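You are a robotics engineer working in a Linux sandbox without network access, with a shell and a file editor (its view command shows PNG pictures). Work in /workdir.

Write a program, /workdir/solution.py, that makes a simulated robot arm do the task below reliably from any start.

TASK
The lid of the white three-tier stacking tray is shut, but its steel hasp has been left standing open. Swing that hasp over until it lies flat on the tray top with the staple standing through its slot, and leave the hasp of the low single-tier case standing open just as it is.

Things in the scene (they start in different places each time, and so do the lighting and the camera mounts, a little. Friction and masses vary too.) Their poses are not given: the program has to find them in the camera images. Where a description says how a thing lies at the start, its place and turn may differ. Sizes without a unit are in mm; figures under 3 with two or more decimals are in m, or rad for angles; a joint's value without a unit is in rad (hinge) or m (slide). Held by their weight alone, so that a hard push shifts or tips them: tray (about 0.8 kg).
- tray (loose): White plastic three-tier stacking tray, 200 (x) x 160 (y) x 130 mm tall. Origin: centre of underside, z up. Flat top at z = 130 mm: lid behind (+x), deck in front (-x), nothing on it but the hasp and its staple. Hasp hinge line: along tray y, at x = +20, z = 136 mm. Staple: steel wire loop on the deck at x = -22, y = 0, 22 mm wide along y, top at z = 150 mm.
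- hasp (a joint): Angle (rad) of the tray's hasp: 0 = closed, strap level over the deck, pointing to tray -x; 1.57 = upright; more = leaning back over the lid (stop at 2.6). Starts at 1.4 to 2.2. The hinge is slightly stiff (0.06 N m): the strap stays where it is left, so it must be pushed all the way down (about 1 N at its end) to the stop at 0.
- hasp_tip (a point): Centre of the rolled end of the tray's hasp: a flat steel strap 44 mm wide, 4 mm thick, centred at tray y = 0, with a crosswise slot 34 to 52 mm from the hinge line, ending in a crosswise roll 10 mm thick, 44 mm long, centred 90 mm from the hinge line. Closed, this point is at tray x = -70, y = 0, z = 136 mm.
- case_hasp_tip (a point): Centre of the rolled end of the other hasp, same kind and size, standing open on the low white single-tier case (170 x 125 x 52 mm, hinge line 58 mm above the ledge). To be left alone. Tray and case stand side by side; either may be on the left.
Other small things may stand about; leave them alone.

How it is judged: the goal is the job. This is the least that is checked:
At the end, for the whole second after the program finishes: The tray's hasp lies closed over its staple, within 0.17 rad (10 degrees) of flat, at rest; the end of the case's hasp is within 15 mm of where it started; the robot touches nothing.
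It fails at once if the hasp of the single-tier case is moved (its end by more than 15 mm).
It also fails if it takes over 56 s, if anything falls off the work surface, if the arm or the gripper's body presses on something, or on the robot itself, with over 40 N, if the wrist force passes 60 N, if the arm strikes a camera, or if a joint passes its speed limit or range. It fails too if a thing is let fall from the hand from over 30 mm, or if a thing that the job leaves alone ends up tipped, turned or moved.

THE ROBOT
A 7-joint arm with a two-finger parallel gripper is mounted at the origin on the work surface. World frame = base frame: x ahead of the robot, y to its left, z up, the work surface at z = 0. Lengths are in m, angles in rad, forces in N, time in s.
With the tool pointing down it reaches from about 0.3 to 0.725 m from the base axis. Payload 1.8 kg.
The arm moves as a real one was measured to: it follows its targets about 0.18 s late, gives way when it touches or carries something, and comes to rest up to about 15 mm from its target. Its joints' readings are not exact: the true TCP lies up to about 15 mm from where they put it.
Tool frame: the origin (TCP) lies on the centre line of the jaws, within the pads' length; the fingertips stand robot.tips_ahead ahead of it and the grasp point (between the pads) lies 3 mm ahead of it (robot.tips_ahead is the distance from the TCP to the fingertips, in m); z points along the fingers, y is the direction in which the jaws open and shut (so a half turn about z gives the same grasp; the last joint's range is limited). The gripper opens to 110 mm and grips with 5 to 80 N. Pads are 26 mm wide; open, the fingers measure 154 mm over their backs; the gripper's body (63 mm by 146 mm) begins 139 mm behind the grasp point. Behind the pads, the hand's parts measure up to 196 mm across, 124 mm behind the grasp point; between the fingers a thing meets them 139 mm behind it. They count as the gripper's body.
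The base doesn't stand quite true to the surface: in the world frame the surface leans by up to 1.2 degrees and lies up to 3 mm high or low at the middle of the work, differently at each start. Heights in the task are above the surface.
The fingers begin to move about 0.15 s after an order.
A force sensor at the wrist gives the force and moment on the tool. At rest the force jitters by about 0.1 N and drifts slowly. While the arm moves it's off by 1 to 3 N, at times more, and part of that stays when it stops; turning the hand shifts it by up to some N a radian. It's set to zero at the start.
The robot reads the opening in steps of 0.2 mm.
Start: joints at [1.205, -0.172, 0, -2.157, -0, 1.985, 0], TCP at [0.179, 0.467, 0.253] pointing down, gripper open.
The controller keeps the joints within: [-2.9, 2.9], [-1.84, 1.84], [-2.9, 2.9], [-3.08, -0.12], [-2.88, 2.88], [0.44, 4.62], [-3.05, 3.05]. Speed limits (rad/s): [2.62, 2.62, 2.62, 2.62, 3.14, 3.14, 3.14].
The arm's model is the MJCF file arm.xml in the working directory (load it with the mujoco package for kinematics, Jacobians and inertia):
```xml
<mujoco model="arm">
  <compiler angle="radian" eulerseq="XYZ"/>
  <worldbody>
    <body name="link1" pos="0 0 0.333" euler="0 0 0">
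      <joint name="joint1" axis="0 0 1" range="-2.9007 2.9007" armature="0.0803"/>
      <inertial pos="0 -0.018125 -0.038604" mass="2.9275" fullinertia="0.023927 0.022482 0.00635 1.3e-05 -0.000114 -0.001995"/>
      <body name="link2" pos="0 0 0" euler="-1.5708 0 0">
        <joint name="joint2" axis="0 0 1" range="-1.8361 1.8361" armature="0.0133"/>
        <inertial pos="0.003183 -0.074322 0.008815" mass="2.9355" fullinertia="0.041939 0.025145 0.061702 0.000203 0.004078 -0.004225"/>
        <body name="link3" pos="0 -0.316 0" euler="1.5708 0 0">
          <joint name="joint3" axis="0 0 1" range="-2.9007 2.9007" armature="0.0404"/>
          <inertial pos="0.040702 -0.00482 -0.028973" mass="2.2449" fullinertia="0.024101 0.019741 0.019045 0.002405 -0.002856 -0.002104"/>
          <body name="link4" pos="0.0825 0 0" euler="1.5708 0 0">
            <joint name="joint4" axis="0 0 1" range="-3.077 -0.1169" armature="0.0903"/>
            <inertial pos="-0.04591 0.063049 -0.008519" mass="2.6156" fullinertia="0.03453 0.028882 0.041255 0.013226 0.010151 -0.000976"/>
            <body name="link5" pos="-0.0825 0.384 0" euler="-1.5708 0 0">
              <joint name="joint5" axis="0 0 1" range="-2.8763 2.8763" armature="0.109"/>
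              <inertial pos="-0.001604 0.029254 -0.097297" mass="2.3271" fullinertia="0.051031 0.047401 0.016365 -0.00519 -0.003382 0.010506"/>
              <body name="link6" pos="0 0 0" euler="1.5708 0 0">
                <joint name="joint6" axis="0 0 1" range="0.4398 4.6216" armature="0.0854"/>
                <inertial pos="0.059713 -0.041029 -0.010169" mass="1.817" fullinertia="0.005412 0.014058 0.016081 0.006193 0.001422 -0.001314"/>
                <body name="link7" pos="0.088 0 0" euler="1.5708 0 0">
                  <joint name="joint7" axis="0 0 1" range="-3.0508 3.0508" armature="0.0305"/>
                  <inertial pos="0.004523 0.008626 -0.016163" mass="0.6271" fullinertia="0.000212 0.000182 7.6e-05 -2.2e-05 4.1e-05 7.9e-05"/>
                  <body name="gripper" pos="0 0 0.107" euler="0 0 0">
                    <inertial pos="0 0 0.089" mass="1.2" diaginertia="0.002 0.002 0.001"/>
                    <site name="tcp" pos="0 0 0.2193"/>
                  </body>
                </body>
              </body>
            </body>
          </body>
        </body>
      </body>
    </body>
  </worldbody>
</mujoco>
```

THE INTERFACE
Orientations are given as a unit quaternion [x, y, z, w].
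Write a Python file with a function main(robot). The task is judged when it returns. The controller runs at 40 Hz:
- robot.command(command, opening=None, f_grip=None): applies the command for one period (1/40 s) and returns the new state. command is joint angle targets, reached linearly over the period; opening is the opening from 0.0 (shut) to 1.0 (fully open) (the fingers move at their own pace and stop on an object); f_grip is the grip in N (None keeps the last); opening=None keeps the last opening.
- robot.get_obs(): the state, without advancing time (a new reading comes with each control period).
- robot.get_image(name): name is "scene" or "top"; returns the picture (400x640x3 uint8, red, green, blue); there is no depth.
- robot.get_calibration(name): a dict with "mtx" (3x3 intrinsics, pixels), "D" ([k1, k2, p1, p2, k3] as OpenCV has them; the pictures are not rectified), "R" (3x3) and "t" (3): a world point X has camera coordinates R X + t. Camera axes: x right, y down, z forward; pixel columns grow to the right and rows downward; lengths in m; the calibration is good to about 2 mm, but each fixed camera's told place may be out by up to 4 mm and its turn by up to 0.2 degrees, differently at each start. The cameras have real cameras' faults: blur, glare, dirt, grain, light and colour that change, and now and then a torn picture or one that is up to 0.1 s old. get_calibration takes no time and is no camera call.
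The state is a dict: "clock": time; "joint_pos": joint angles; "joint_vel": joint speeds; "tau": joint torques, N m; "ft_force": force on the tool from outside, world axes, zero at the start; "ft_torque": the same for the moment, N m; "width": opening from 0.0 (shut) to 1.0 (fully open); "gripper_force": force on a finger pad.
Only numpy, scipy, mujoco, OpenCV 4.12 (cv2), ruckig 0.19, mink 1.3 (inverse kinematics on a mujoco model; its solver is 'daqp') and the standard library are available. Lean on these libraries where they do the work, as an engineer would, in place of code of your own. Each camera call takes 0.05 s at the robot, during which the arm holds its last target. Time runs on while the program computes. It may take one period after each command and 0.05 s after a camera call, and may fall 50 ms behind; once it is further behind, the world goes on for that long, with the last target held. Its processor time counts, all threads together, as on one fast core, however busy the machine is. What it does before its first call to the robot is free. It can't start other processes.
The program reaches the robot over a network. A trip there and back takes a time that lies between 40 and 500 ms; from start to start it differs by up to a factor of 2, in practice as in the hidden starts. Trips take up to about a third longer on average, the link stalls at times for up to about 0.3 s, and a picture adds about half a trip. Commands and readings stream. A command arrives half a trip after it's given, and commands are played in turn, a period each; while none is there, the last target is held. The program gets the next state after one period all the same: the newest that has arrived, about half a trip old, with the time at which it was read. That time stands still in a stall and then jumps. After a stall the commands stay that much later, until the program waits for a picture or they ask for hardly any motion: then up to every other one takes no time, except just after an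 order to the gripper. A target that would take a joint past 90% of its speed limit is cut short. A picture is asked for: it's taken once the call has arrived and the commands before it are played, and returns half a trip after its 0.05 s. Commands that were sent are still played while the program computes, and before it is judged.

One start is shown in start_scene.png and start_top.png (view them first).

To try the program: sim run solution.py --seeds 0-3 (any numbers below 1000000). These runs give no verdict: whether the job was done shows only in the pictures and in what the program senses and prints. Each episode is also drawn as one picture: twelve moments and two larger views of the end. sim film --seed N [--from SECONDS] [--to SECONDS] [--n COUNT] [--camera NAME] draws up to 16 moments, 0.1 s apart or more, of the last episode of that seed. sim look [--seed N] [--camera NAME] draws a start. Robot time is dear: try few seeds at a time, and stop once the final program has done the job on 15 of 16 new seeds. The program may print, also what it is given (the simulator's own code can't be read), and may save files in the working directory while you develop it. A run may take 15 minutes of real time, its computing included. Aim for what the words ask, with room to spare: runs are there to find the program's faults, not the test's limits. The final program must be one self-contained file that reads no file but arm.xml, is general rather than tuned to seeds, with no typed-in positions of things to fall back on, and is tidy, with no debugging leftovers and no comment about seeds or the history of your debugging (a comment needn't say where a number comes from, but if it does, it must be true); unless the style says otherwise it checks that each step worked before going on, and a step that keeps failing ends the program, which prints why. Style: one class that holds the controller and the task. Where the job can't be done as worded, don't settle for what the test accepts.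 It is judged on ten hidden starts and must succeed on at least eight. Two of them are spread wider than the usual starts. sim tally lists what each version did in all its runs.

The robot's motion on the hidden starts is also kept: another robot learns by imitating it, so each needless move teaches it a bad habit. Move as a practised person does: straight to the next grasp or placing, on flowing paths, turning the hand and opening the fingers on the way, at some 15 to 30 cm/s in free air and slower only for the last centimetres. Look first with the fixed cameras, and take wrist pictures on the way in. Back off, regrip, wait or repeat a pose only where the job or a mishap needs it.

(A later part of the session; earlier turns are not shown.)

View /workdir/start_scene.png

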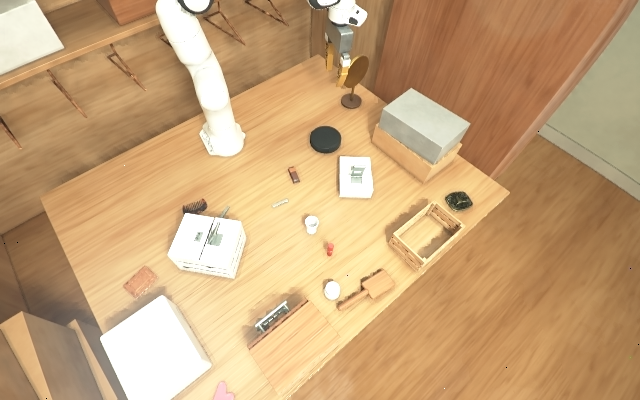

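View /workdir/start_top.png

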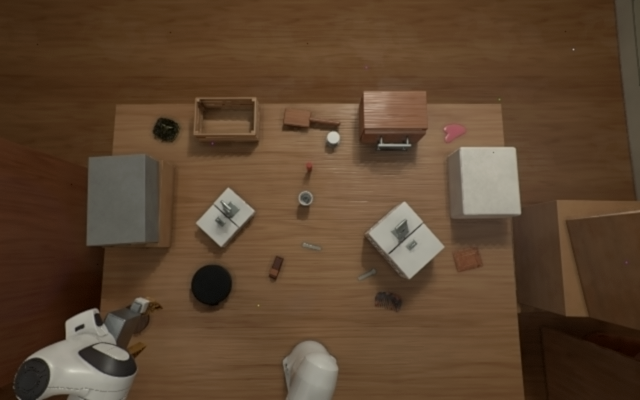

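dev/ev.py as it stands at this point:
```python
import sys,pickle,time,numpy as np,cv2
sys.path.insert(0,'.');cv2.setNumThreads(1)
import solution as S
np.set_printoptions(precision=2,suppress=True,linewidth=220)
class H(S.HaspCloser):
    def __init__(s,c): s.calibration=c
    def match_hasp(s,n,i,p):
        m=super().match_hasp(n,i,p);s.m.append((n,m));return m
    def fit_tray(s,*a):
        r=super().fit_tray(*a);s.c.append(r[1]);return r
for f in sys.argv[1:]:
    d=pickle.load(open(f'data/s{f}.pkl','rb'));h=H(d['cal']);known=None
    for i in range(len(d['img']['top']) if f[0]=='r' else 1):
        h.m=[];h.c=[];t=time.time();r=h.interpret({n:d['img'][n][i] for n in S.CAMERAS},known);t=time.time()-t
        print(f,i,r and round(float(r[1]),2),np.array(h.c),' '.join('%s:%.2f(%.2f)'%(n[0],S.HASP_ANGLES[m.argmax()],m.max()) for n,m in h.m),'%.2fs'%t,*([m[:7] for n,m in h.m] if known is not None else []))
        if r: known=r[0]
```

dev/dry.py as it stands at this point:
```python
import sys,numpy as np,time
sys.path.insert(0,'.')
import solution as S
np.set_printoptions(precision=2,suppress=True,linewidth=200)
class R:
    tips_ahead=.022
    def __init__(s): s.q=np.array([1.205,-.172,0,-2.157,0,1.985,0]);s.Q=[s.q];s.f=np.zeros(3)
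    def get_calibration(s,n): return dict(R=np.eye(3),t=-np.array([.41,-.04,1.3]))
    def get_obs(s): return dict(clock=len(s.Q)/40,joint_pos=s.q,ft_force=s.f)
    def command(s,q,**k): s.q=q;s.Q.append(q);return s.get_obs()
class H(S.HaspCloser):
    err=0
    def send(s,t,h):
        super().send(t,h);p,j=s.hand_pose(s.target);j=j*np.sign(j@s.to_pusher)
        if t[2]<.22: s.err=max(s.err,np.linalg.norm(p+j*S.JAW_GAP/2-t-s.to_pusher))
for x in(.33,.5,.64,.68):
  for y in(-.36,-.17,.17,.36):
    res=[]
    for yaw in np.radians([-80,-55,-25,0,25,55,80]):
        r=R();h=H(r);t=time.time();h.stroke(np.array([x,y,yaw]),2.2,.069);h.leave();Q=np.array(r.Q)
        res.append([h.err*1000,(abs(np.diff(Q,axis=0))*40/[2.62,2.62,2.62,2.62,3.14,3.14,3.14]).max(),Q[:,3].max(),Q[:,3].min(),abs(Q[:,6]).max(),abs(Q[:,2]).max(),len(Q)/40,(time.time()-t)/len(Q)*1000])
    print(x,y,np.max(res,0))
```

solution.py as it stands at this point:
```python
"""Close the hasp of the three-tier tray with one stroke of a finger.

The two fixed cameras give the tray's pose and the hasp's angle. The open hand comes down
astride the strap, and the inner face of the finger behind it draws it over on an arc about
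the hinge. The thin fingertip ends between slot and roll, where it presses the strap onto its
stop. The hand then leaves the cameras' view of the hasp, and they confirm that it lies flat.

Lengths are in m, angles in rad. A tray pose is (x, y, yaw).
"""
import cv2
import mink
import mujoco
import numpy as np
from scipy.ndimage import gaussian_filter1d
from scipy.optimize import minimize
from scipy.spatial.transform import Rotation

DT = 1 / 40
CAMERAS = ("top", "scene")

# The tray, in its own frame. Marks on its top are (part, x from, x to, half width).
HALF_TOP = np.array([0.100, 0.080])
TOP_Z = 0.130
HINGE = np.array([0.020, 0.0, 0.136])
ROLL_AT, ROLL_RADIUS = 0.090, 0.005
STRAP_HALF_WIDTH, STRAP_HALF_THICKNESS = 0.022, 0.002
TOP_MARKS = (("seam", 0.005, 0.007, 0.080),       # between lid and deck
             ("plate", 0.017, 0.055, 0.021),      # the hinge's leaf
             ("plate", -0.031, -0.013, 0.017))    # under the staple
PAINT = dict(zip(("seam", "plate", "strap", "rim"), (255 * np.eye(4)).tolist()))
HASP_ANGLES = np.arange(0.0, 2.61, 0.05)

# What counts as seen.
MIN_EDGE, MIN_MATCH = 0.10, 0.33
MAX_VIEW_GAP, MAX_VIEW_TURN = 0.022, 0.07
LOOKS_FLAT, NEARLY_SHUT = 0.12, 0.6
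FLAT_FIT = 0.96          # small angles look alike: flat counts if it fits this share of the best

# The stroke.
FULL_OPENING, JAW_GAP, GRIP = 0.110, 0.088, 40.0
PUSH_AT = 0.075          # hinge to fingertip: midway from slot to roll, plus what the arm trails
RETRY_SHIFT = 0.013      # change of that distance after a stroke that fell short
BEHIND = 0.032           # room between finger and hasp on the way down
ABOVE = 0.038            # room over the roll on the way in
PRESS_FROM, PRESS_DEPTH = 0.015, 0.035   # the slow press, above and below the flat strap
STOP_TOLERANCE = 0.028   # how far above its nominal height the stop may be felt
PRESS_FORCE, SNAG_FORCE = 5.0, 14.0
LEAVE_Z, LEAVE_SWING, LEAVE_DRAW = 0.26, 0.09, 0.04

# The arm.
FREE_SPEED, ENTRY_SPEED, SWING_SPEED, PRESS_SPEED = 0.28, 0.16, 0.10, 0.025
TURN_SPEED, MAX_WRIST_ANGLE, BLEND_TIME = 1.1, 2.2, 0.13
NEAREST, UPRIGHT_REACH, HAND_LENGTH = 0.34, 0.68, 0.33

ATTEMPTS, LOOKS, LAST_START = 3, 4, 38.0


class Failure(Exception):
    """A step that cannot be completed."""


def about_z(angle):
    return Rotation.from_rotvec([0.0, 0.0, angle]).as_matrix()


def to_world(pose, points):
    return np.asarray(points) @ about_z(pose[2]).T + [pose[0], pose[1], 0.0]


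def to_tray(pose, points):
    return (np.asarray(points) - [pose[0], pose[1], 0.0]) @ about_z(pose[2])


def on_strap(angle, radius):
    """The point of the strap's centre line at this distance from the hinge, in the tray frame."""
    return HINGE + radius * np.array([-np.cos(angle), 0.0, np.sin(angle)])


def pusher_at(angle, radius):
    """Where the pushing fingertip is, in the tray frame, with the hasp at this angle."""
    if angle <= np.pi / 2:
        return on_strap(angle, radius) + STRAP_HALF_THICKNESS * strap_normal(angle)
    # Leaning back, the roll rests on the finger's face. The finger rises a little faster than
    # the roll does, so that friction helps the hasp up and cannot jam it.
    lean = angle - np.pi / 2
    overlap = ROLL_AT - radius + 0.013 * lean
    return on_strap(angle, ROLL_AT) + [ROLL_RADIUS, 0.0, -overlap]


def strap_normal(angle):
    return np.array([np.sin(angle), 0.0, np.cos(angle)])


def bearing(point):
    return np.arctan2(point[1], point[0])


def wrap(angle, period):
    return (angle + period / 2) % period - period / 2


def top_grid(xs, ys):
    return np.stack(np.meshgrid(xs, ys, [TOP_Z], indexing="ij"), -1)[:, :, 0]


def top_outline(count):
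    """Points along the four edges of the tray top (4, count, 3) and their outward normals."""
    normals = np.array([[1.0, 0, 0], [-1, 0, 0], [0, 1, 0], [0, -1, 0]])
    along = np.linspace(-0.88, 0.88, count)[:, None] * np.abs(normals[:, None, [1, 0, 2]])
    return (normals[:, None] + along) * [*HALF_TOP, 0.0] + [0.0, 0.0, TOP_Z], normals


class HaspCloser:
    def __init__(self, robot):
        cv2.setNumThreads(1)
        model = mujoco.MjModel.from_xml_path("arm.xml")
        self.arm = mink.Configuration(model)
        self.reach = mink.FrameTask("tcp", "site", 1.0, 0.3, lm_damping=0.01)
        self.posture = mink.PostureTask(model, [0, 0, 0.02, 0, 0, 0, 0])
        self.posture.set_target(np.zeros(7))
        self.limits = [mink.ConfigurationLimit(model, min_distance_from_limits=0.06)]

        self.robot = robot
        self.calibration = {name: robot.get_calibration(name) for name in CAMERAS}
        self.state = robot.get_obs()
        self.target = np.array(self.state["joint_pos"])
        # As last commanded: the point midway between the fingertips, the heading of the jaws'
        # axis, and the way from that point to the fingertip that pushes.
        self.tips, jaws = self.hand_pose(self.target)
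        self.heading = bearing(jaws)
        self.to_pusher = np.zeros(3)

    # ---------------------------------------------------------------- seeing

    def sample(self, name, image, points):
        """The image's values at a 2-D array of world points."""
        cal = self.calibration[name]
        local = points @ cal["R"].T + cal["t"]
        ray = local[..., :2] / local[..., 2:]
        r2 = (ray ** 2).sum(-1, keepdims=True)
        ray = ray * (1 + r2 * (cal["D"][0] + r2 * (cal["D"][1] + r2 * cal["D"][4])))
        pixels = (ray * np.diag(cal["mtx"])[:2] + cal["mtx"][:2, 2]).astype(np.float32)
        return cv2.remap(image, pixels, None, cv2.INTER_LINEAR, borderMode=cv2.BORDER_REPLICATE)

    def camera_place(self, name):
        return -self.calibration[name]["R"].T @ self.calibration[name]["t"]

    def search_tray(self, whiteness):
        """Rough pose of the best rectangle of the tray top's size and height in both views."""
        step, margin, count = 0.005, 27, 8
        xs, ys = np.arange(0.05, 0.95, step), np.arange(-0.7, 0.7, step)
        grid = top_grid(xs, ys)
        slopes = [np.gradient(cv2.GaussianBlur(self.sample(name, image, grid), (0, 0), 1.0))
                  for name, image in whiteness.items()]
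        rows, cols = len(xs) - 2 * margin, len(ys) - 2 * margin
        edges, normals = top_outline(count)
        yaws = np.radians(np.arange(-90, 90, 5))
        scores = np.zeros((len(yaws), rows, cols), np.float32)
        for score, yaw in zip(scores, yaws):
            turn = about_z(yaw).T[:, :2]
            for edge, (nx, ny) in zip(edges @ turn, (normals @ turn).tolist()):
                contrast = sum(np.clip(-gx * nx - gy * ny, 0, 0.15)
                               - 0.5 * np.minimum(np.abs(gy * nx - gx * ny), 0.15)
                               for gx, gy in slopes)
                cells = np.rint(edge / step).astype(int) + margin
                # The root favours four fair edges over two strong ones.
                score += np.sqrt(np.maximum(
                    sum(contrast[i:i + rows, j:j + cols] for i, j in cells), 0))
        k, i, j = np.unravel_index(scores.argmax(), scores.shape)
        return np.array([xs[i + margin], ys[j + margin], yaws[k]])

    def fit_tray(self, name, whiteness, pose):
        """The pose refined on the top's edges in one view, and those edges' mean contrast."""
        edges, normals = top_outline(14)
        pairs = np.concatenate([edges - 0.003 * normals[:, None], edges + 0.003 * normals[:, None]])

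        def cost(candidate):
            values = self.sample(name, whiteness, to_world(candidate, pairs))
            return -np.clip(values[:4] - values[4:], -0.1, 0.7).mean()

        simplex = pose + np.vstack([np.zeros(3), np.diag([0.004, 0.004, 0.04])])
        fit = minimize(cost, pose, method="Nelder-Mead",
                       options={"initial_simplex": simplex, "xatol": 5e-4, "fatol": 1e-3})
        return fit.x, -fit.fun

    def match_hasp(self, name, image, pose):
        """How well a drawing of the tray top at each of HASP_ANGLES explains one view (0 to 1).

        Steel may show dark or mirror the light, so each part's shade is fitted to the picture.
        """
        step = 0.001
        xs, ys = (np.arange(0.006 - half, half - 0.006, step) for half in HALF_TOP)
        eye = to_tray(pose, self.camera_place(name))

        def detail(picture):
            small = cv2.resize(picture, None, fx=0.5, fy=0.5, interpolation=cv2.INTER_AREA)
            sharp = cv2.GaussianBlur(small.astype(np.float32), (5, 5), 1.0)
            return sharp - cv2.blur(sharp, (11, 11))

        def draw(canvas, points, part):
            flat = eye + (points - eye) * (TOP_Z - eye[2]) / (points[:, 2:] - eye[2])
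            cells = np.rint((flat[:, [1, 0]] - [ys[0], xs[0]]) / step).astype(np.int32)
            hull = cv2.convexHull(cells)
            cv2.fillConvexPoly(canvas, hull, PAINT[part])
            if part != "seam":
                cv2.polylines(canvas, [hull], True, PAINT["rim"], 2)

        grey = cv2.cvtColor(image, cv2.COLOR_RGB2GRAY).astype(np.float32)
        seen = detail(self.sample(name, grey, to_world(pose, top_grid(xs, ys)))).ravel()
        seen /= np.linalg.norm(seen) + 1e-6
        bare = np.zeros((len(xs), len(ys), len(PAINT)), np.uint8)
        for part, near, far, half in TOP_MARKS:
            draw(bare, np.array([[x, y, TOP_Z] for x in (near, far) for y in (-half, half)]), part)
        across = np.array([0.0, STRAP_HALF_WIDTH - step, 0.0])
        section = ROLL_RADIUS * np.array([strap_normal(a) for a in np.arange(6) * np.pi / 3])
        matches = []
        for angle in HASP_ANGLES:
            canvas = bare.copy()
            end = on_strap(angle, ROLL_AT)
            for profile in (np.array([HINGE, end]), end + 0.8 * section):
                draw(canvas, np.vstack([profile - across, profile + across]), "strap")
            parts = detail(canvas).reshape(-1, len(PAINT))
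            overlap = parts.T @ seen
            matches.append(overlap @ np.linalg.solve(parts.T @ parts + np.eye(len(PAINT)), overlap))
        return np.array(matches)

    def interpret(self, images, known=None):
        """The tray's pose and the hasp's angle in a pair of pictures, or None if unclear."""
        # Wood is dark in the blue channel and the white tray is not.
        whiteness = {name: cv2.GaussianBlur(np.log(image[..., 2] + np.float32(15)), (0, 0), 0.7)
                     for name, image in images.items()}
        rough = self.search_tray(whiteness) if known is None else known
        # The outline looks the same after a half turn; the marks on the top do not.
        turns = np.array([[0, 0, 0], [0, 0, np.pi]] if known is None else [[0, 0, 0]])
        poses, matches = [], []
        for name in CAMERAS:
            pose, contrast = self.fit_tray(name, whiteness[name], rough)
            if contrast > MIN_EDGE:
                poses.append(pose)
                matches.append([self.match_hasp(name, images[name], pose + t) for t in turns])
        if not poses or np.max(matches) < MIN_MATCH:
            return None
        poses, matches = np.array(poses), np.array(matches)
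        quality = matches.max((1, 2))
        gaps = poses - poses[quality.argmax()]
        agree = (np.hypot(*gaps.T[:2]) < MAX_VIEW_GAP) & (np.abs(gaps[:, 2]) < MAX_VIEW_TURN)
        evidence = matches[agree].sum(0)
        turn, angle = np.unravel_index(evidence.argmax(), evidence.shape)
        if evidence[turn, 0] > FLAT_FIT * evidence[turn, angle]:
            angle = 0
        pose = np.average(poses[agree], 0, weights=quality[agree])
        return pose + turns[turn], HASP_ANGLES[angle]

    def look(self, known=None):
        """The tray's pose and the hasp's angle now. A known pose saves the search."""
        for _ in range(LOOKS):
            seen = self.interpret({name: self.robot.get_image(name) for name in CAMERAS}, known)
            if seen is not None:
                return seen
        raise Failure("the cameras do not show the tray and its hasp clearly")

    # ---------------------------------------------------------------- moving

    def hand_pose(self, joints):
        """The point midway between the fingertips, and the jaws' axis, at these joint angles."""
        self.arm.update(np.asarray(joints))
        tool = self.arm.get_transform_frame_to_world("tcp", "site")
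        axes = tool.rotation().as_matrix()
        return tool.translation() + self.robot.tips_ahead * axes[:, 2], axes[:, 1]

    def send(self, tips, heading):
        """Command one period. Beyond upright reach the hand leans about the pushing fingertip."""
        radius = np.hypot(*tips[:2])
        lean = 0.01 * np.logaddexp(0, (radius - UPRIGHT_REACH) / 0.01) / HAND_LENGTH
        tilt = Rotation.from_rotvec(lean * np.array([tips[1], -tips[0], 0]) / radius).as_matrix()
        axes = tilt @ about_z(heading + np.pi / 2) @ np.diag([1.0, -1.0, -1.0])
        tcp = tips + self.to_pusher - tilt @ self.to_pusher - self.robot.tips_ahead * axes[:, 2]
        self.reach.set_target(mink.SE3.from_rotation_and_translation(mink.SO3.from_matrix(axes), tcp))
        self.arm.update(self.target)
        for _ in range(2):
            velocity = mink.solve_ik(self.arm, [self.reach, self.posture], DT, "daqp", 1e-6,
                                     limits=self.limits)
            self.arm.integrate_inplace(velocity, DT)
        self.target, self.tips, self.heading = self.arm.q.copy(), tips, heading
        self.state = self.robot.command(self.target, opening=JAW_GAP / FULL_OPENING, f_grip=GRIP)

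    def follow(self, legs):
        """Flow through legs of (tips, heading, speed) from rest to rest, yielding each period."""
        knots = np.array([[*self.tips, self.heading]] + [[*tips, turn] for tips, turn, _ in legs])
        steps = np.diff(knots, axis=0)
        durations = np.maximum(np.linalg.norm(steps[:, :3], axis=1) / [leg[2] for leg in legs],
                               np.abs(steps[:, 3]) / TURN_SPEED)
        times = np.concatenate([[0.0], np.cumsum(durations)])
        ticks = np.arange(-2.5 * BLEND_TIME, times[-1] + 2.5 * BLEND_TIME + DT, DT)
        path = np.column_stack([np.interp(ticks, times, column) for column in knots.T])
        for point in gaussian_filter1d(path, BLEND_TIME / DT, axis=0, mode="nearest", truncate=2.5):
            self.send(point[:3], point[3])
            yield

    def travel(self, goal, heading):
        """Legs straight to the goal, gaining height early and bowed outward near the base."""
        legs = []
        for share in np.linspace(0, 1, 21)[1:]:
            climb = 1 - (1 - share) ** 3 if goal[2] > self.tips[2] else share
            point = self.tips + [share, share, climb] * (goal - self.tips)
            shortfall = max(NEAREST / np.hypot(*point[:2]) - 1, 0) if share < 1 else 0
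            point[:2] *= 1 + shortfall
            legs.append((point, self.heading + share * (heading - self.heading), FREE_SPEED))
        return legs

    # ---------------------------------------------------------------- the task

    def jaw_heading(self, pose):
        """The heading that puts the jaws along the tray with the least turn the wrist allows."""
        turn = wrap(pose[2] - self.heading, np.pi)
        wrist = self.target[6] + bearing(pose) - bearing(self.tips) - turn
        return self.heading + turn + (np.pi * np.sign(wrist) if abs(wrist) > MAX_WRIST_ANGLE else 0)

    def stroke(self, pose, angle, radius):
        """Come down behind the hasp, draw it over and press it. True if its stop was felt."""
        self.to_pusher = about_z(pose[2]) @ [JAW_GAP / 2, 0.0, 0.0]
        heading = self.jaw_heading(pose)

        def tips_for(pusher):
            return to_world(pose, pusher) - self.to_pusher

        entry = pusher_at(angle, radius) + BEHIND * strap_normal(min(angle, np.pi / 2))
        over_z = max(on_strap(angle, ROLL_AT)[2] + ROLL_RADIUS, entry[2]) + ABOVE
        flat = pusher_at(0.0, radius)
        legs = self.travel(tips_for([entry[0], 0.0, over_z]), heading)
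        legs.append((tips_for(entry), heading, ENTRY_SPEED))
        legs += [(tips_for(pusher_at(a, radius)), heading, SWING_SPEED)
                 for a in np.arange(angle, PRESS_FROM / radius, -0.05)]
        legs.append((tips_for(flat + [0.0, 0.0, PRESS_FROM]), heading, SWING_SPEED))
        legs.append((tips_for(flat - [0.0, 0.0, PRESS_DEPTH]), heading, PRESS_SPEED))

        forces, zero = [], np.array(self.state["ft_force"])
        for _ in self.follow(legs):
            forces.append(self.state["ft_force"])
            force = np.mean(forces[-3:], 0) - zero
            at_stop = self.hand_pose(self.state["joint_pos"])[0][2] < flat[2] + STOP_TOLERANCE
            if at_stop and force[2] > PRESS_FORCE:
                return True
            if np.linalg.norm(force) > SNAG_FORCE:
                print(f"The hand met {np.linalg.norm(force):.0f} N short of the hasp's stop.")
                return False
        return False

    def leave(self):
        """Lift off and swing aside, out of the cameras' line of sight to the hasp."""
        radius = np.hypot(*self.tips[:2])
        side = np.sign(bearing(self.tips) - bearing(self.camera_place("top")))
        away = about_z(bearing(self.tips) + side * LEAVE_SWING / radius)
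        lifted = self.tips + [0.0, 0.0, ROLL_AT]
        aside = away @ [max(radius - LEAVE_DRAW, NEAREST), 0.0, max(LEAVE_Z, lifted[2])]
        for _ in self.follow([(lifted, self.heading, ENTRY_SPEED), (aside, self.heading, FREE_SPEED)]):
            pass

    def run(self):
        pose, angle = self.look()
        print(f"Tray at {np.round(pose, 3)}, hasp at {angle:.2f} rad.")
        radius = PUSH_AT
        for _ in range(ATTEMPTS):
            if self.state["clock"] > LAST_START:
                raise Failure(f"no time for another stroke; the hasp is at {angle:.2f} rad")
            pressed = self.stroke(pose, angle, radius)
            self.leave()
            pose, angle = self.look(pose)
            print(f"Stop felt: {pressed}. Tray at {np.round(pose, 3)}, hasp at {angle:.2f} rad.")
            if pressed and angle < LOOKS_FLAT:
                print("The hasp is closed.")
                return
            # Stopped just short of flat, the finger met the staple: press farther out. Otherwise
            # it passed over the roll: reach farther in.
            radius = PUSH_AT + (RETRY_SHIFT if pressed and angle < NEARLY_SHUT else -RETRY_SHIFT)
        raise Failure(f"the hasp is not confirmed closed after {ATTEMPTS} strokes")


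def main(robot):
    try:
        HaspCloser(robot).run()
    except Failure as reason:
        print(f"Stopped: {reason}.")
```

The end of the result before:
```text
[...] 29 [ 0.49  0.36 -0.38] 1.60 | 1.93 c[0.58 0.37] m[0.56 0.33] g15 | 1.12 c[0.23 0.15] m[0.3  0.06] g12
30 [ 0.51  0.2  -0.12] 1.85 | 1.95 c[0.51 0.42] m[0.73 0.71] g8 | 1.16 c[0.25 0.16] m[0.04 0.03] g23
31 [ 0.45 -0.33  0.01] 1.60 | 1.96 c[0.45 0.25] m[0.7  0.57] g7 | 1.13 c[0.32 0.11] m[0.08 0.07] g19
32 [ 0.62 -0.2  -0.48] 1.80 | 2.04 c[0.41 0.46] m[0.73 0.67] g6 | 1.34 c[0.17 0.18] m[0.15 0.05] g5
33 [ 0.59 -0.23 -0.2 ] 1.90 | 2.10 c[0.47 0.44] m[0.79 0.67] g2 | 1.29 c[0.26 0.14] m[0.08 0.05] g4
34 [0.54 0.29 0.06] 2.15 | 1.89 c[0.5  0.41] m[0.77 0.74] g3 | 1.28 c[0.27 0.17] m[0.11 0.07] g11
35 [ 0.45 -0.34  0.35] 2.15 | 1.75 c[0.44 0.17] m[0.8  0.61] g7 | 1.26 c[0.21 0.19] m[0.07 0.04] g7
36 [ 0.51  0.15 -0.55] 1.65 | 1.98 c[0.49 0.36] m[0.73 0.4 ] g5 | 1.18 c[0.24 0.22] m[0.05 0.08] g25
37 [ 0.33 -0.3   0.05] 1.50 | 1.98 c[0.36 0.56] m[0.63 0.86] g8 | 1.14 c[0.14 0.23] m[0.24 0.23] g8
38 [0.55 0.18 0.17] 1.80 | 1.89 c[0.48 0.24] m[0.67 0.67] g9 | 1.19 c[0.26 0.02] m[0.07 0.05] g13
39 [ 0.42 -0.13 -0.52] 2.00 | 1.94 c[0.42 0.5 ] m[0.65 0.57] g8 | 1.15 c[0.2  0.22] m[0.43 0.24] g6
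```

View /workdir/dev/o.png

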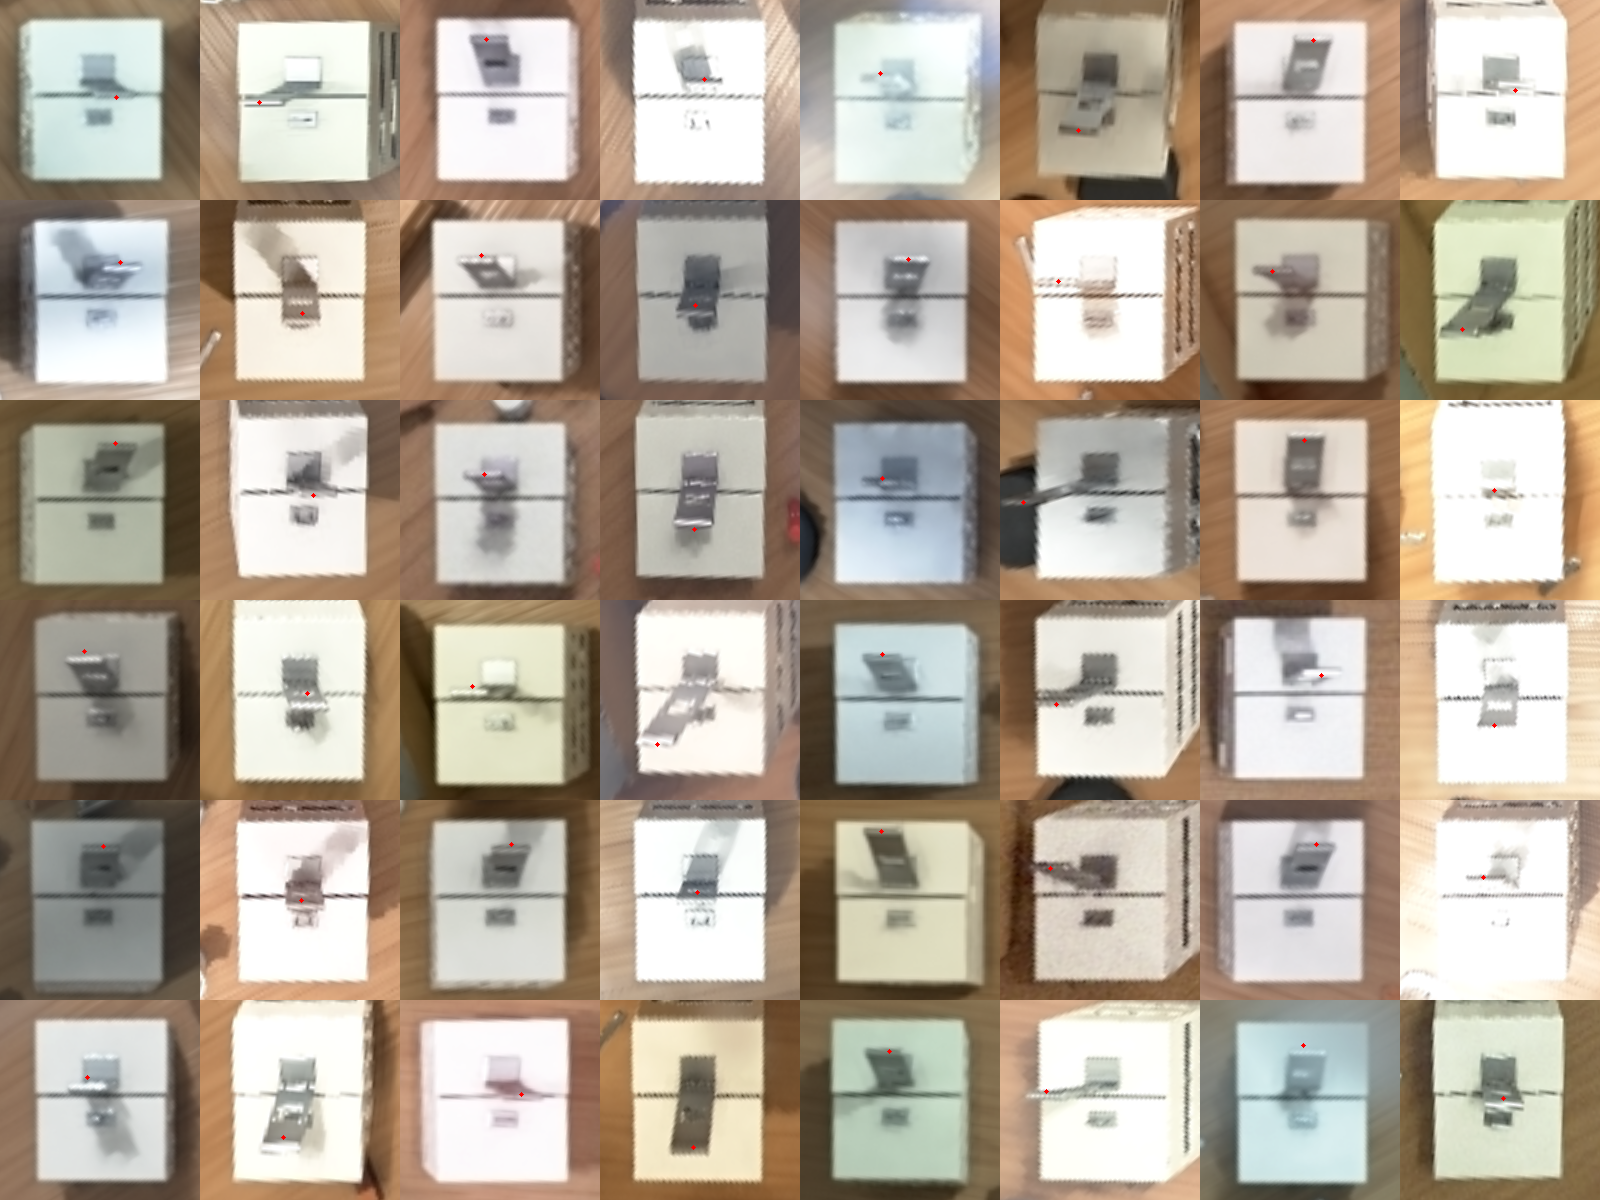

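```bash
cd /workdir; python - <<'E'
s=open('solution.py').read()
def r(a,b):
    global s
    assert s.count(a)==1,a
    s=s.replace(a,b)
r('''"""Rough pose of the best rectangle of the tray top's size and height in both views."""''','''"""Rough poses of the best rectangles of the tray top's size and height in both views."""''')
r("""        k, i, j = np.unravel_index(scores.argmax(), scores.shape)
        return np.array([xs[i + margin], ys[j + margin], yaws[k]])
""","""        found, floor, apart = [], RIVAL_SCORE * scores.max(), 14
        while len(found) < MAX_CANDIDATES and scores.max() > floor:
            k, i, j = np.unravel_index(scores.argmax(), scores.shape)
            found.append(np.array([xs[i + margin], ys[j + margin], yaws[k]]))
            scores[:, max(i - apart, 0):i + apart, max(j - apart, 0):j + apart] = 0
        return found
""")
r("MIN_EDGE, MIN_MATCH = 0.10, 0.33","RIVAL_SCORE, MAX_CANDIDATES = 0.75, 3\nMIN_EDGE, MIN_MATCH = 0.08, 0.33")
a=s.index('    def interpret');b=s.index('        poses, matches = [], []')
s=s[:a]+'''    def examine(self, images, whiteness, rough, turns):
        """(evidence, tray pose, hasp angle) near a rough pose, or None if no tray shows there."""
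'''+s[b:]
r("""        turn, angle = np.unravel_index(evidence.argmax(), evidence.shape)
        if evidence[turn, 0] > FLAT_FIT * evidence[turn, angle]:
            angle = 0
""","""        turn, best = np.unravel_index(evidence.argmax(), evidence.shape)
        angle = 0.0 if evidence[turn, 0] > FLAT_FIT * evidence.max() else HASP_ANGLES[best]
""")
r("""        return pose + turns[turn], HASP_ANGLES[angle]
""",'''        return evidence.max(), pose + turns[turn], angle

    def interpret(self, images, known):
        """The tray's pose and the hasp's angle in a pair of pictures, or None if unclear."""
        # Wood is dark in the blue channel and the white tray is not.
        whiteness = {name: cv2.GaussianBlur(np.log(image[..., 2] + np.float32(15)), (0, 0), 0.7)
                     for name, image in images.items()}
        if known is None:
            # The outline looks the same after a half turn; the marks on the top do not.
            candidates, turns = self.search_tray(whiteness), np.array([[0, 0, 0], [0, 0, np.pi]])
        else:
            candidates, turns = [known], np.zeros((1, 3))
        readings = [self.examine(images, whiteness, rough, turns) for rough in candidates]
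        best = max(filter(None, readings), key=lambda reading: reading[0], default=None)
        return best and best[1:]
''')
open('solution.py','w').write(s)
E
python dev/ev.py $(seq 20 39) r11 r1 | cut -c1-28 | paste - - - -; python dev/dry.py | tail -5; cat solution.py; sim run solution.py --seeds 100-107
```

```text
20 0 1.8 [0.35 0.51] t:1.65(	21 0 2.0 [0.47 0.37] t:1.85(	22 0 1.85 [0.52 0.37 0.35 0.	23 0 1.75 [0.52 0.44] t:1.75
24 0 2.05 [0.51 0.4 ] t:2.05	25 0 1.55 [0.48 0.49] t:1.55	26 0 1.55 [0.42 0.36] t:1.55	27 0 2.05 [0.55 0.35] t:2.05
28 0 2.15 [0.39 0.45] t:1.95	29 0 1.6 [0.58 0.37] t:1.60(	30 0 1.85 [0.51 0.42] t:1.85	31 0 1.6 [0.45 0.25] t:1.60(
32 0 1.8 [0.41 0.46] t:1.80(	33 0 1.9 [0.47 0.44] t:1.85(	34 0 2.15 [0.5  0.41] t:2.15	35 0 2.15 [0.44 0.17] t:2.15
36 0 1.65 [0.49 0.36] t:1.55	37 0 1.5 [0.36 0.56] t:1.50(	38 0 1.8 [0.48 0.24] t:1.75(	39 0 2.0 [0.42 0.5 ] t:1.40(
r11 0 1.9 [0.15 0.36] t:1.85	r11 1 0.0 [0.12 0.38] t:0.40	r1 0 1.4 [0.47 0.48] t:1.45(	r1 1 0.0 [0.42 0.45] t:0.25(
0.64 0.36 [ 0.09  0.39 -1.37 -2.16  2.08  0.    8.65  0.28]
0.68 -0.36 [ 0.06  0.41 -1.38 -2.38  2.25  0.   10.43  0.3 ]
0.68 -0.17 [ 0.07  0.39 -1.39 -2.29  2.    0.    9.85  0.29]
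0.68 0.17 [ 0.08  0.33 -1.39 -2.16  1.79  0.    9.05  0.29]
0.68 0.36 [ 0.07  0.37 -1.38 -2.16  2.11  0.    8.8   0.27]
"""Close the hasp of the three-tier tray with one stroke of a finger.

The two fixed cameras give the tray's pose and the hasp's angle. The open hand comes down
astride the strap, and the inner face of the finger behind it draws it over on an arc about
the hinge. The thin fingertip ends between slot and roll, where it presses the strap onto its
stop. The hand then leaves the cameras' view of the hasp, and they confirm that it lies flat.

Lengths are in m, angles in rad. A tray pose is (x, y, yaw).
"""
import cv2
import mink
import mujoco
import numpy as np
from scipy.ndimage import gaussian_filter1d
from scipy.optimize import minimize
from scipy.spatial.transform import Rotation

DT = 1 / 40
CAMERAS = ("top", "scene")

# The tray, in its own frame. Marks on its top are (part, x from, x to, half width).
HALF_TOP = np.array([0.100, 0.080])
TOP_Z = 0.130
HINGE = np.array([0.020, 0.0, 0.136])
ROLL_AT, ROLL_RADIUS = 0.090, 0.005
STRAP_HALF_WIDTH, STRAP_HALF_THICKNESS = 0.022, 0.002
TOP_MARKS = (("seam", 0.005, 0.007, 0.080),       # between lid and deck
             ("plate", 0.017, 0.055, 0.021),      # the hinge's leaf
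             ("plate", -0.031, -0.013, 0.017))    # under the staple
PAINT = dict(zip(("seam", "plate", "strap", "rim"), (255 * np.eye(4)).tolist()))
HASP_ANGLES = np.arange(0.0, 2.61, 0.05)

# What counts as seen.
RIVAL_SCORE, MAX_CANDIDATES = 0.75, 3
MIN_EDGE, MIN_MATCH = 0.08, 0.33
MAX_VIEW_GAP, MAX_VIEW_TURN = 0.022, 0.07
LOOKS_FLAT, NEARLY_SHUT = 0.12, 0.6
FLAT_FIT = 0.96          # small angles look alike: flat counts if it fits this share of the best

# The stroke.
FULL_OPENING, JAW_GAP, GRIP = 0.110, 0.088, 40.0
PUSH_AT = 0.075          # hinge to fingertip: midway from slot to roll, plus what the arm trails
RETRY_SHIFT = 0.013      # change of that distance after a stroke that fell short
BEHIND = 0.032           # room between finger and hasp on the way down
ABOVE = 0.038            # room over the roll on the way in
PRESS_FROM, PRESS_DEPTH = 0.015, 0.035   # the slow press, above and below the flat strap
STOP_TOLERANCE = 0.028   # how far above its nominal height the stop may be felt
PRESS_FORCE, SNAG_FORCE = 5.0, 14.0
LEAVE_Z, LEAVE_SWING, LEAVE_DRAW = 0.26, 0.09, 0.04

# The arm.
FREE_SPEED, ENTRY_SPEED, SWING_SPEED, PRESS_SPEED = 0.28, 0.16, 0.10, 0.025
TURN_SPEED, MAX_WRIST_ANGLE, BLEND_TIME = 1.1, 2.2, 0.13
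NEAREST, UPRIGHT_REACH, HAND_LENGTH = 0.34, 0.68, 0.33

ATTEMPTS, LOOKS, LAST_START = 3, 4, 38.0


class Failure(Exception):
    """A step that cannot be completed."""


def about_z(angle):
    return Rotation.from_rotvec([0.0, 0.0, angle]).as_matrix()


def to_world(pose, points):
    return np.asarray(points) @ about_z(pose[2]).T + [pose[0], pose[1], 0.0]


def to_tray(pose, points):
    return (np.asarray(points) - [pose[0], pose[1], 0.0]) @ about_z(pose[2])


def on_strap(angle, radius):
    """The point of the strap's centre line at this distance from the hinge, in the tray frame."""
    return HINGE + radius * np.array([-np.cos(angle), 0.0, np.sin(angle)])


def pusher_at(angle, radius):
    """Where the pushing fingertip is, in the tray frame, with the hasp at this angle."""
    if angle <= np.pi / 2:
        return on_strap(angle, radius) + STRAP_HALF_THICKNESS * strap_normal(angle)
    # Leaning back, the roll rests on the finger's face. The finger rises a little faster than
    # the roll does, so that friction helps the hasp up and cannot jam it.
    lean = angle - np.pi / 2
    overlap = ROLL_AT - radius + 0.013 * lean
    return on_strap(angle, ROLL_AT) + [ROLL_RADIUS, 0.0, -overlap]


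def strap_normal(angle):
    return np.array([np.sin(angle), 0.0, np.cos(angle)])


def bearing(point):
    return np.arctan2(point[1], point[0])


def wrap(angle, period):
    return (angle + period / 2) % period - period / 2


def top_grid(xs, ys):
    return np.stack(np.meshgrid(xs, ys, [TOP_Z], indexing="ij"), -1)[:, :, 0]


def top_outline(count):
    """Points along the four edges of the tray top (4, count, 3) and their outward normals."""
    normals = np.array([[1.0, 0, 0], [-1, 0, 0], [0, 1, 0], [0, -1, 0]])
    along = np.linspace(-0.88, 0.88, count)[:, None] * np.abs(normals[:, None, [1, 0, 2]])
    return (normals[:, None] + along) * [*HALF_TOP, 0.0] + [0.0, 0.0, TOP_Z], normals


class HaspCloser:
    def __init__(self, robot):
        cv2.setNumThreads(1)
        model = mujoco.MjModel.from_xml_path("arm.xml")
        self.arm = mink.Configuration(model)
        self.reach = mink.FrameTask("tcp", "site", 1.0, 0.3, lm_damping=0.01)
        self.posture = mink.PostureTask(model, [0, 0, 0.02, 0, 0, 0, 0])
        self.posture.set_target(np.zeros(7))
        self.limits = [mink.ConfigurationLimit(model, min_distance_from_limits=0.06)]

        self.robot = robot
        self.calibration = {name: robot.get_calibration(name) for name in CAMERAS}
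        self.state = robot.get_obs()
        self.target = np.array(self.state["joint_pos"])
        # As last commanded: the point midway between the fingertips, the heading of the jaws'
        # axis, and the way from that point to the fingertip that pushes.
        self.tips, jaws = self.hand_pose(self.target)
        self.heading = bearing(jaws)
        self.to_pusher = np.zeros(3)

    # ---------------------------------------------------------------- seeing

    def sample(self, name, image, points):
        """The image's values at a 2-D array of world points."""
        cal = self.calibration[name]
        local = points @ cal["R"].T + cal["t"]
        ray = local[..., :2] / local[..., 2:]
        r2 = (ray ** 2).sum(-1, keepdims=True)
        ray = ray * (1 + r2 * (cal["D"][0] + r2 * (cal["D"][1] + r2 * cal["D"][4])))
        pixels = (ray * np.diag(cal["mtx"])[:2] + cal["mtx"][:2, 2]).astype(np.float32)
        return cv2.remap(image, pixels, None, cv2.INTER_LINEAR, borderMode=cv2.BORDER_REPLICATE)

    def camera_place(self, name):
        return -self.calibration[name]["R"].T @ self.calibration[name]["t"]

    def search_tray(self, whiteness):
        """Rough poses of the best rectangles of the tray top's size and height in both views."""
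        step, margin, count = 0.005, 27, 8
        xs, ys = np.arange(0.05, 0.95, step), np.arange(-0.7, 0.7, step)
        grid = top_grid(xs, ys)
        slopes = [np.gradient(cv2.GaussianBlur(self.sample(name, image, grid), (0, 0), 1.0))
                  for name, image in whiteness.items()]
        rows, cols = len(xs) - 2 * margin, len(ys) - 2 * margin
        edges, normals = top_outline(count)
        yaws = np.radians(np.arange(-90, 90, 5))
        scores = np.zeros((len(yaws), rows, cols), np.float32)
        for score, yaw in zip(scores, yaws):
            turn = about_z(yaw).T[:, :2]
            for edge, (nx, ny) in zip(edges @ turn, (normals @ turn).tolist()):
                contrast = sum(np.clip(-gx * nx - gy * ny, 0, 0.15)
                               - 0.5 * np.minimum(np.abs(gy * nx - gx * ny), 0.15)
                               for gx, gy in slopes)
                cells = np.rint(edge / step).astype(int) + margin
                # The root favours four fair edges over two strong ones.
                score += np.sqrt(np.maximum(
                    sum(contrast[i:i + rows, j:j + cols] for i, j in cells), 0))
        found, floor, apart = [], RIVAL_SCORE * scores.max(), 14
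        while len(found) < MAX_CANDIDATES and scores.max() > floor:
            k, i, j = np.unravel_index(scores.argmax(), scores.shape)
            found.append(np.array([xs[i + margin], ys[j + margin], yaws[k]]))
            scores[:, max(i - apart, 0):i + apart, max(j - apart, 0):j + apart] = 0
        return found

    def fit_tray(self, name, whiteness, pose):
        """The pose refined on the top's edges in one view, and those edges' mean contrast."""
        edges, normals = top_outline(14)
        pairs = np.concatenate([edges - 0.003 * normals[:, None], edges + 0.003 * normals[:, None]])

        def cost(candidate):
            values = self.sample(name, whiteness, to_world(candidate, pairs))
            return -np.clip(values[:4] - values[4:], -0.1, 0.7).mean()

        simplex = pose + np.vstack([np.zeros(3), np.diag([0.004, 0.004, 0.04])])
        fit = minimize(cost, pose, method="Nelder-Mead",
                       options={"initial_simplex": simplex, "xatol": 5e-4, "fatol": 1e-3})
        return fit.x, -fit.fun

    def match_hasp(self, name, image, pose):
        """How well a drawing of the tray top at each of HASP_ANGLES explains one view (0 to 1).

        Steel may show dark or mirror the light, so each part's shade is fitted to the picture.
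        """
        step = 0.001
        xs, ys = (np.arange(0.006 - half, half - 0.006, step) for half in HALF_TOP)
        eye = to_tray(pose, self.camera_place(name))

        def detail(picture):
            small = cv2.resize(picture, None, fx=0.5, fy=0.5, interpolation=cv2.INTER_AREA)
            sharp = cv2.GaussianBlur(small.astype(np.float32), (5, 5), 1.0)
            return sharp - cv2.blur(sharp, (11, 11))

        def draw(canvas, points, part):
            flat = eye + (points - eye) * (TOP_Z - eye[2]) / (points[:, 2:] - eye[2])
            cells = np.rint((flat[:, [1, 0]] - [ys[0], xs[0]]) / step).astype(np.int32)
            hull = cv2.convexHull(cells)
            cv2.fillConvexPoly(canvas, hull, PAINT[part])
            if part != "seam":
                cv2.polylines(canvas, [hull], True, PAINT["rim"], 2)

        grey = cv2.cvtColor(image, cv2.COLOR_RGB2GRAY).astype(np.float32)
        seen = detail(self.sample(name, grey, to_world(pose, top_grid(xs, ys)))).ravel()
        seen /= np.linalg.norm(seen) + 1e-6
        bare = np.zeros((len(xs), len(ys), len(PAINT)), np.uint8)
        for part, near, far, half in TOP_MARKS:
            draw(bare, np.array([[x, y, TOP_Z] for x in (near, far) for y in (-half, half)]), part)
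        across = np.array([0.0, STRAP_HALF_WIDTH - step, 0.0])
        section = ROLL_RADIUS * np.array([strap_normal(a) for a in np.arange(6) * np.pi / 3])
        matches = []
        for angle in HASP_ANGLES:
            canvas = bare.copy()
            end = on_strap(angle, ROLL_AT)
            for profile in (np.array([HINGE, end]), end + 0.8 * section):
                draw(canvas, np.vstack([profile - across, profile + across]), "strap")
            parts = detail(canvas).reshape(-1, len(PAINT))
            overlap = parts.T @ seen
            matches.append(overlap @ np.linalg.solve(parts.T @ parts + np.eye(len(PAINT)), overlap))
        return np.array(matches)

    def examine(self, images, whiteness, rough, turns):
        """(evidence, tray pose, hasp angle) near a rough pose, or None if no tray shows there."""
        poses, matches = [], []
        for name in CAMERAS:
            pose, contrast = self.fit_tray(name, whiteness[name], rough)
            if contrast > MIN_EDGE:
                poses.append(pose)
                matches.append([self.match_hasp(name, images[name], pose + t) for t in turns])
        if not poses or np.max(matches) < MIN_MATCH:
            return None
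        poses, matches = np.array(poses), np.array(matches)
        quality = matches.max((1, 2))
        gaps = poses - poses[quality.argmax()]
        agree = (np.hypot(*gaps.T[:2]) < MAX_VIEW_GAP) & (np.abs(gaps[:, 2]) < MAX_VIEW_TURN)
        evidence = matches[agree].sum(0)
        turn, best = np.unravel_index(evidence.argmax(), evidence.shape)
        angle = 0.0 if evidence[turn, 0] > FLAT_FIT * evidence.max() else HASP_ANGLES[best]
        pose = np.average(poses[agree], 0, weights=quality[agree])
        return evidence.max(), pose + turns[turn], angle

    def interpret(self, images, known):
        """The tray's pose and the hasp's angle in a pair of pictures, or None if unclear."""
        # Wood is dark in the blue channel and the white tray is not.
        whiteness = {name: cv2.GaussianBlur(np.log(image[..., 2] + np.float32(15)), (0, 0), 0.7)
                     for name, image in images.items()}
        if known is None:
            # The outline looks the same after a half turn; the marks on the top do not.
            candidates, turns = self.search_tray(whiteness), np.array([[0, 0, 0], [0, 0, np.pi]])
        else:
            candidates, turns = [known], np.zeros((1, 3))
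        readings = [self.examine(images, whiteness, rough, turns) for rough in candidates]
        best = max(filter(None, readings), key=lambda reading: reading[0], default=None)
        return best and best[1:]

    def look(self, known=None):
        """The tray's pose and the hasp's angle now. A known pose saves the search."""
        for _ in range(LOOKS):
            seen = self.interpret({name: self.robot.get_image(name) for name in CAMERAS}, known)
            if seen is not None:
                return seen
        raise Failure("the cameras do not show the tray and its hasp clearly")

    # ---------------------------------------------------------------- moving

    def hand_pose(self, joints):
        """The point midway between the fingertips, and the jaws' axis, at these joint angles."""
        self.arm.update(np.asarray(joints))
        tool = self.arm.get_transform_frame_to_world("tcp", "site")
        axes = tool.rotation().as_matrix()
        return tool.translation() + self.robot.tips_ahead * axes[:, 2], axes[:, 1]

    def send(self, tips, heading):
        """Command one period. Beyond upright reach the hand leans about the pushing fingertip."""
        radius = np.hypot(*tips[:2])
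        lean = 0.01 * np.logaddexp(0, (radius - UPRIGHT_REACH) / 0.01) / HAND_LENGTH
        tilt = Rotation.from_rotvec(lean * np.array([tips[1], -tips[0], 0]) / radius).as_matrix()
        axes = tilt @ about_z(heading + np.pi / 2) @ np.diag([1.0, -1.0, -1.0])
        tcp = tips + self.to_pusher - tilt @ self.to_pusher - self.robot.tips_ahead * axes[:, 2]
        self.reach.set_target(mink.SE3.from_rotation_and_translation(mink.SO3.from_matrix(axes), tcp))
        self.arm.update(self.target)
        for _ in range(2):
            velocity = mink.solve_ik(self.arm, [self.reach, self.posture], DT, "daqp", 1e-6,
                                     limits=self.limits)
            self.arm.integrate_inplace(velocity, DT)
        self.target, self.tips, self.heading = self.arm.q.copy(), tips, heading
        self.state = self.robot.command(self.target, opening=JAW_GAP / FULL_OPENING, f_grip=GRIP)

    def follow(self, legs):
        """Flow through legs of (tips, heading, speed) from rest to rest, yielding each period."""
        knots = np.array([[*self.tips, self.heading]] + [[*tips, turn] for tips, turn, _ in legs])
        steps = np.diff(knots, axis=0)
        durations = np.maximum(np.linalg.norm(steps[:, :3], axis=1) / [leg[2] for leg in legs],
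                               np.abs(steps[:, 3]) / TURN_SPEED)
        times = np.concatenate([[0.0], np.cumsum(durations)])
        ticks = np.arange(-2.5 * BLEND_TIME, times[-1] + 2.5 * BLEND_TIME + DT, DT)
        path = np.column_stack([np.interp(ticks, times, column) for column in knots.T])
        for point in gaussian_filter1d(path, BLEND_TIME / DT, axis=0, mode="nearest", truncate=2.5):
            self.send(point[:3], point[3])
            yield

    def travel(self, goal, heading):
        """Legs straight to the goal, gaining height early and bowed outward near the base."""
        legs = []
        for share in np.linspace(0, 1, 21)[1:]:
            climb = 1 - (1 - share) ** 3 if goal[2] > self.tips[2] else share
            point = self.tips + [share, share, climb] * (goal - self.tips)
            shortfall = max(NEAREST / np.hypot(*point[:2]) - 1, 0) if share < 1 else 0
            point[:2] *= 1 + shortfall
            legs.append((point, self.heading + share * (heading - self.heading), FREE_SPEED))
        return legs

    # ---------------------------------------------------------------- the task

    def jaw_heading(self, pose):
        """The heading that puts the jaws along the tray with the least turn the wrist allows."""
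        turn = wrap(pose[2] - self.heading, np.pi)
        wrist = self.target[6] + bearing(pose) - bearing(self.tips) - turn
        return self.heading + turn + (np.pi * np.sign(wrist) if abs(wrist) > MAX_WRIST_ANGLE else 0)

    def stroke(self, pose, angle, radius):
        """Come down behind the hasp, draw it over and press it. True if its stop was felt."""
        self.to_pusher = about_z(pose[2]) @ [JAW_GAP / 2, 0.0, 0.0]
        heading = self.jaw_heading(pose)

        def tips_for(pusher):
            return to_world(pose, pusher) - self.to_pusher

        entry = pusher_at(angle, radius) + BEHIND * strap_normal(min(angle, np.pi / 2))
        over_z = max(on_strap(angle, ROLL_AT)[2] + ROLL_RADIUS, entry[2]) + ABOVE
        flat = pusher_at(0.0, radius)
        legs = self.travel(tips_for([entry[0], 0.0, over_z]), heading)
        legs.append((tips_for(entry), heading, ENTRY_SPEED))
        legs += [(tips_for(pusher_at(a, radius)), heading, SWING_SPEED)
                 for a in np.arange(angle, PRESS_FROM / radius, -0.05)]
        legs.append((tips_for(flat + [0.0, 0.0, PRESS_FROM]), heading, SWING_SPEED))
        legs.append((tips_for(flat - [0.0, 0.0, PRESS_DEPTH]), heading, PRESS_SPEED))

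        forces, zero = [], np.array(self.state["ft_force"])
        for _ in self.follow(legs):
            forces.append(self.state["ft_force"])
            force = np.mean(forces[-3:], 0) - zero
            at_stop = self.hand_pose(self.state["joint_pos"])[0][2] < flat[2] + STOP_TOLERANCE
            if at_stop and force[2] > PRESS_FORCE:
                return True
            if np.linalg.norm(force) > SNAG_FORCE:
                print(f"The hand met {np.linalg.norm(force):.0f} N short of the hasp's stop.")
                return False
        return False

    def leave(self):
        """Lift off and swing aside, out of the cameras' line of sight to the hasp."""
        radius = np.hypot(*self.tips[:2])
        side = np.sign(bearing(self.tips) - bearing(self.camera_place("top")))
        away = about_z(bearing(self.tips) + side * LEAVE_SWING / radius)
        lifted = self.tips + [0.0, 0.0, ROLL_AT]
        aside = away @ [max(radius - LEAVE_DRAW, NEAREST), 0.0, max(LEAVE_Z, lifted[2])]
        for _ in self.follow([(lifted, self.heading, ENTRY_SPEED), (aside, self.heading, FREE_SPEED)]):
            pass

    def run(self):
        pose, angle = self.look()
        print(f"Tray at {np.round(pose, 3)}, hasp at {angle:.2f} rad.")
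        radius = PUSH_AT
        for _ in range(ATTEMPTS):
            if self.state["clock"] > LAST_START:
                raise Failure(f"no time for another stroke; the hasp is at {angle:.2f} rad")
            pressed = self.stroke(pose, angle, radius)
            self.leave()
            pose, angle = self.look(pose)
            print(f"Stop felt: {pressed}. Tray at {np.round(pose, 3)}, hasp at {angle:.2f} rad.")
            if pressed and angle < LOOKS_FLAT:
                print("The hasp is closed.")
                return
            # Stopped just short of flat, the finger met the staple: press farther out. Otherwise
            # it passed over the roll: reach farther in.
            radius = PUSH_AT + (RETRY_SHIFT if pressed and angle < NEARLY_SHUT else -RETRY_SHIFT)
        raise Failure(f"the hasp is not confirmed closed after {ATTEMPTS} strokes")


def main(robot):
    try:
        HaspCloser(robot).run()
    except Failure as reason:
        print(f"Stopped: {reason}.")
seed 100: ran (9.18 s, 0.07 s of it while the program computed)
  peaks (forces smoothed over 0.04 s; joint_speed as a share of its limit): {'wrist_N': 9.92, 'joint_speed': 0.22}
  printed:
    Tray at [ 0.446  0.265 -0.669], hasp at 1.65 rad.
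    Stop felt: True. Tray at [ 0.446  0.266 -0.669], hasp at 0.05 rad.
    The hasp is closed.
seed 101: ran (10.02 s, 0.06 s of it while the program computed)
  peaks (forces smoothed over 0.04 s; joint_speed as a share of its limit): {'wrist_N': 11.39, 'joint_speed': 0.27}
  printed:
    Tray at [ 0.562 -0.183  0.481], hasp at 1.55 rad.
    Stop felt: True. Tray at [ 0.562 -0.184  0.477], hasp at 0.00 rad.
    The hasp is closed.
seed 102: ran (9.17 s, 0.07 s of it while the program computed)
  peaks (forces smoothed over 0.04 s; joint_speed as a share of its limit): {'wrist_N': 13.85, 'joint_speed': 0.21}
  printed:
    Tray at [ 0.442  0.34  -0.337], hasp at 1.60 rad.
    Stop felt: True. Tray at [ 0.441  0.34  -0.335], hasp at 0.00 rad.
    The hasp is closed.
seed 103: ran (10.82 s, 0.06 s of it while the program computed)
  peaks (forces smoothed over 0.04 s; joint_speed as a share of its limit): {'wrist_N': 8.61, 'joint_speed': 0.29}
  printed:
    Tray at [ 0.523 -0.312  0.645], hasp at 1.75 rad.
    Stop felt: True. Tray at [ 0.523 -0.311  0.645], hasp at 0.00 rad.
    The hasp is closed.
seed 104: ran (10.05 s, 0.07 s of it while the program computed)
  peaks (forces smoothed over 0.04 s; joint_speed as a share of its limit): {'wrist_N': 11.55, 'joint_speed': 0.22}
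  printed:
    Tray at [ 0.517  0.227 -0.518], hasp at 2.10 rad.
    Stop felt: True. Tray at [ 0.518  0.227 -0.524], hasp at 0.00 rad.
    The hasp is closed.
seed 105: ran (9.11 s, 0.07 s of it while the program computed)
  peaks (forces smoothed over 0.04 s; joint_speed as a share of its limit): {'wrist_N': 9.53, 'joint_speed': 0.28}
  printed:
    Tray at [0.534 0.323 0.118], hasp at 1.60 rad.
    Stop felt: True. Tray at [0.534 0.323 0.116], hasp at 0.00 rad.
    The hasp is closed.
seed 106: ran (10.61 s, 0.06 s of it while the program computed)
  peaks (forces smoothed over 0.04 s; joint_speed as a share of its limit): {'wrist_N': 13.13, 'joint_speed': 0.29}
  printed:
    Tray at [ 0.535 -0.263 -0.195], hasp at 1.45 rad.
    Stop felt: True. Tray at [ 0.535 -0.262 -0.199], hasp at 0.00 rad.
    The hasp is closed.
seed 107: ran (9.4 s, 0.05 s of it while the program computed)
  peaks (forces smoothed over 0.04 s; joint_speed as a share of its limit): {'wrist_N': 10.73, 'joint_speed': 0.34}
  printed:
    Tray at [0.446 0.204 0.357], hasp at 2.10 rad.
    Stop felt: True. Tray at [0.446 0.203 0.353], hasp at 0.00 rad.
    The hasp is closed.
seed 100 drawn, picture: /workdir/pics/film_47_100.png
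seed 101 drawn, picture: /workdir/pics/film_47_101.png
seed 102 drawn, picture: /workdir/pics/film_47_102.png
seed 103 drawn, picture: /workdir/pics/film_47_103.png
seed 104 drawn, picture: /workdir/pics/film_47_104.png
seed 105 drawn, picture: /workdir/pics/film_47_105.png
seed 106 drawn, picture: /workdir/pics/film_47_106.png
seed 107 drawn, picture: /workdir/pics/film_47_107.png
8 run
```

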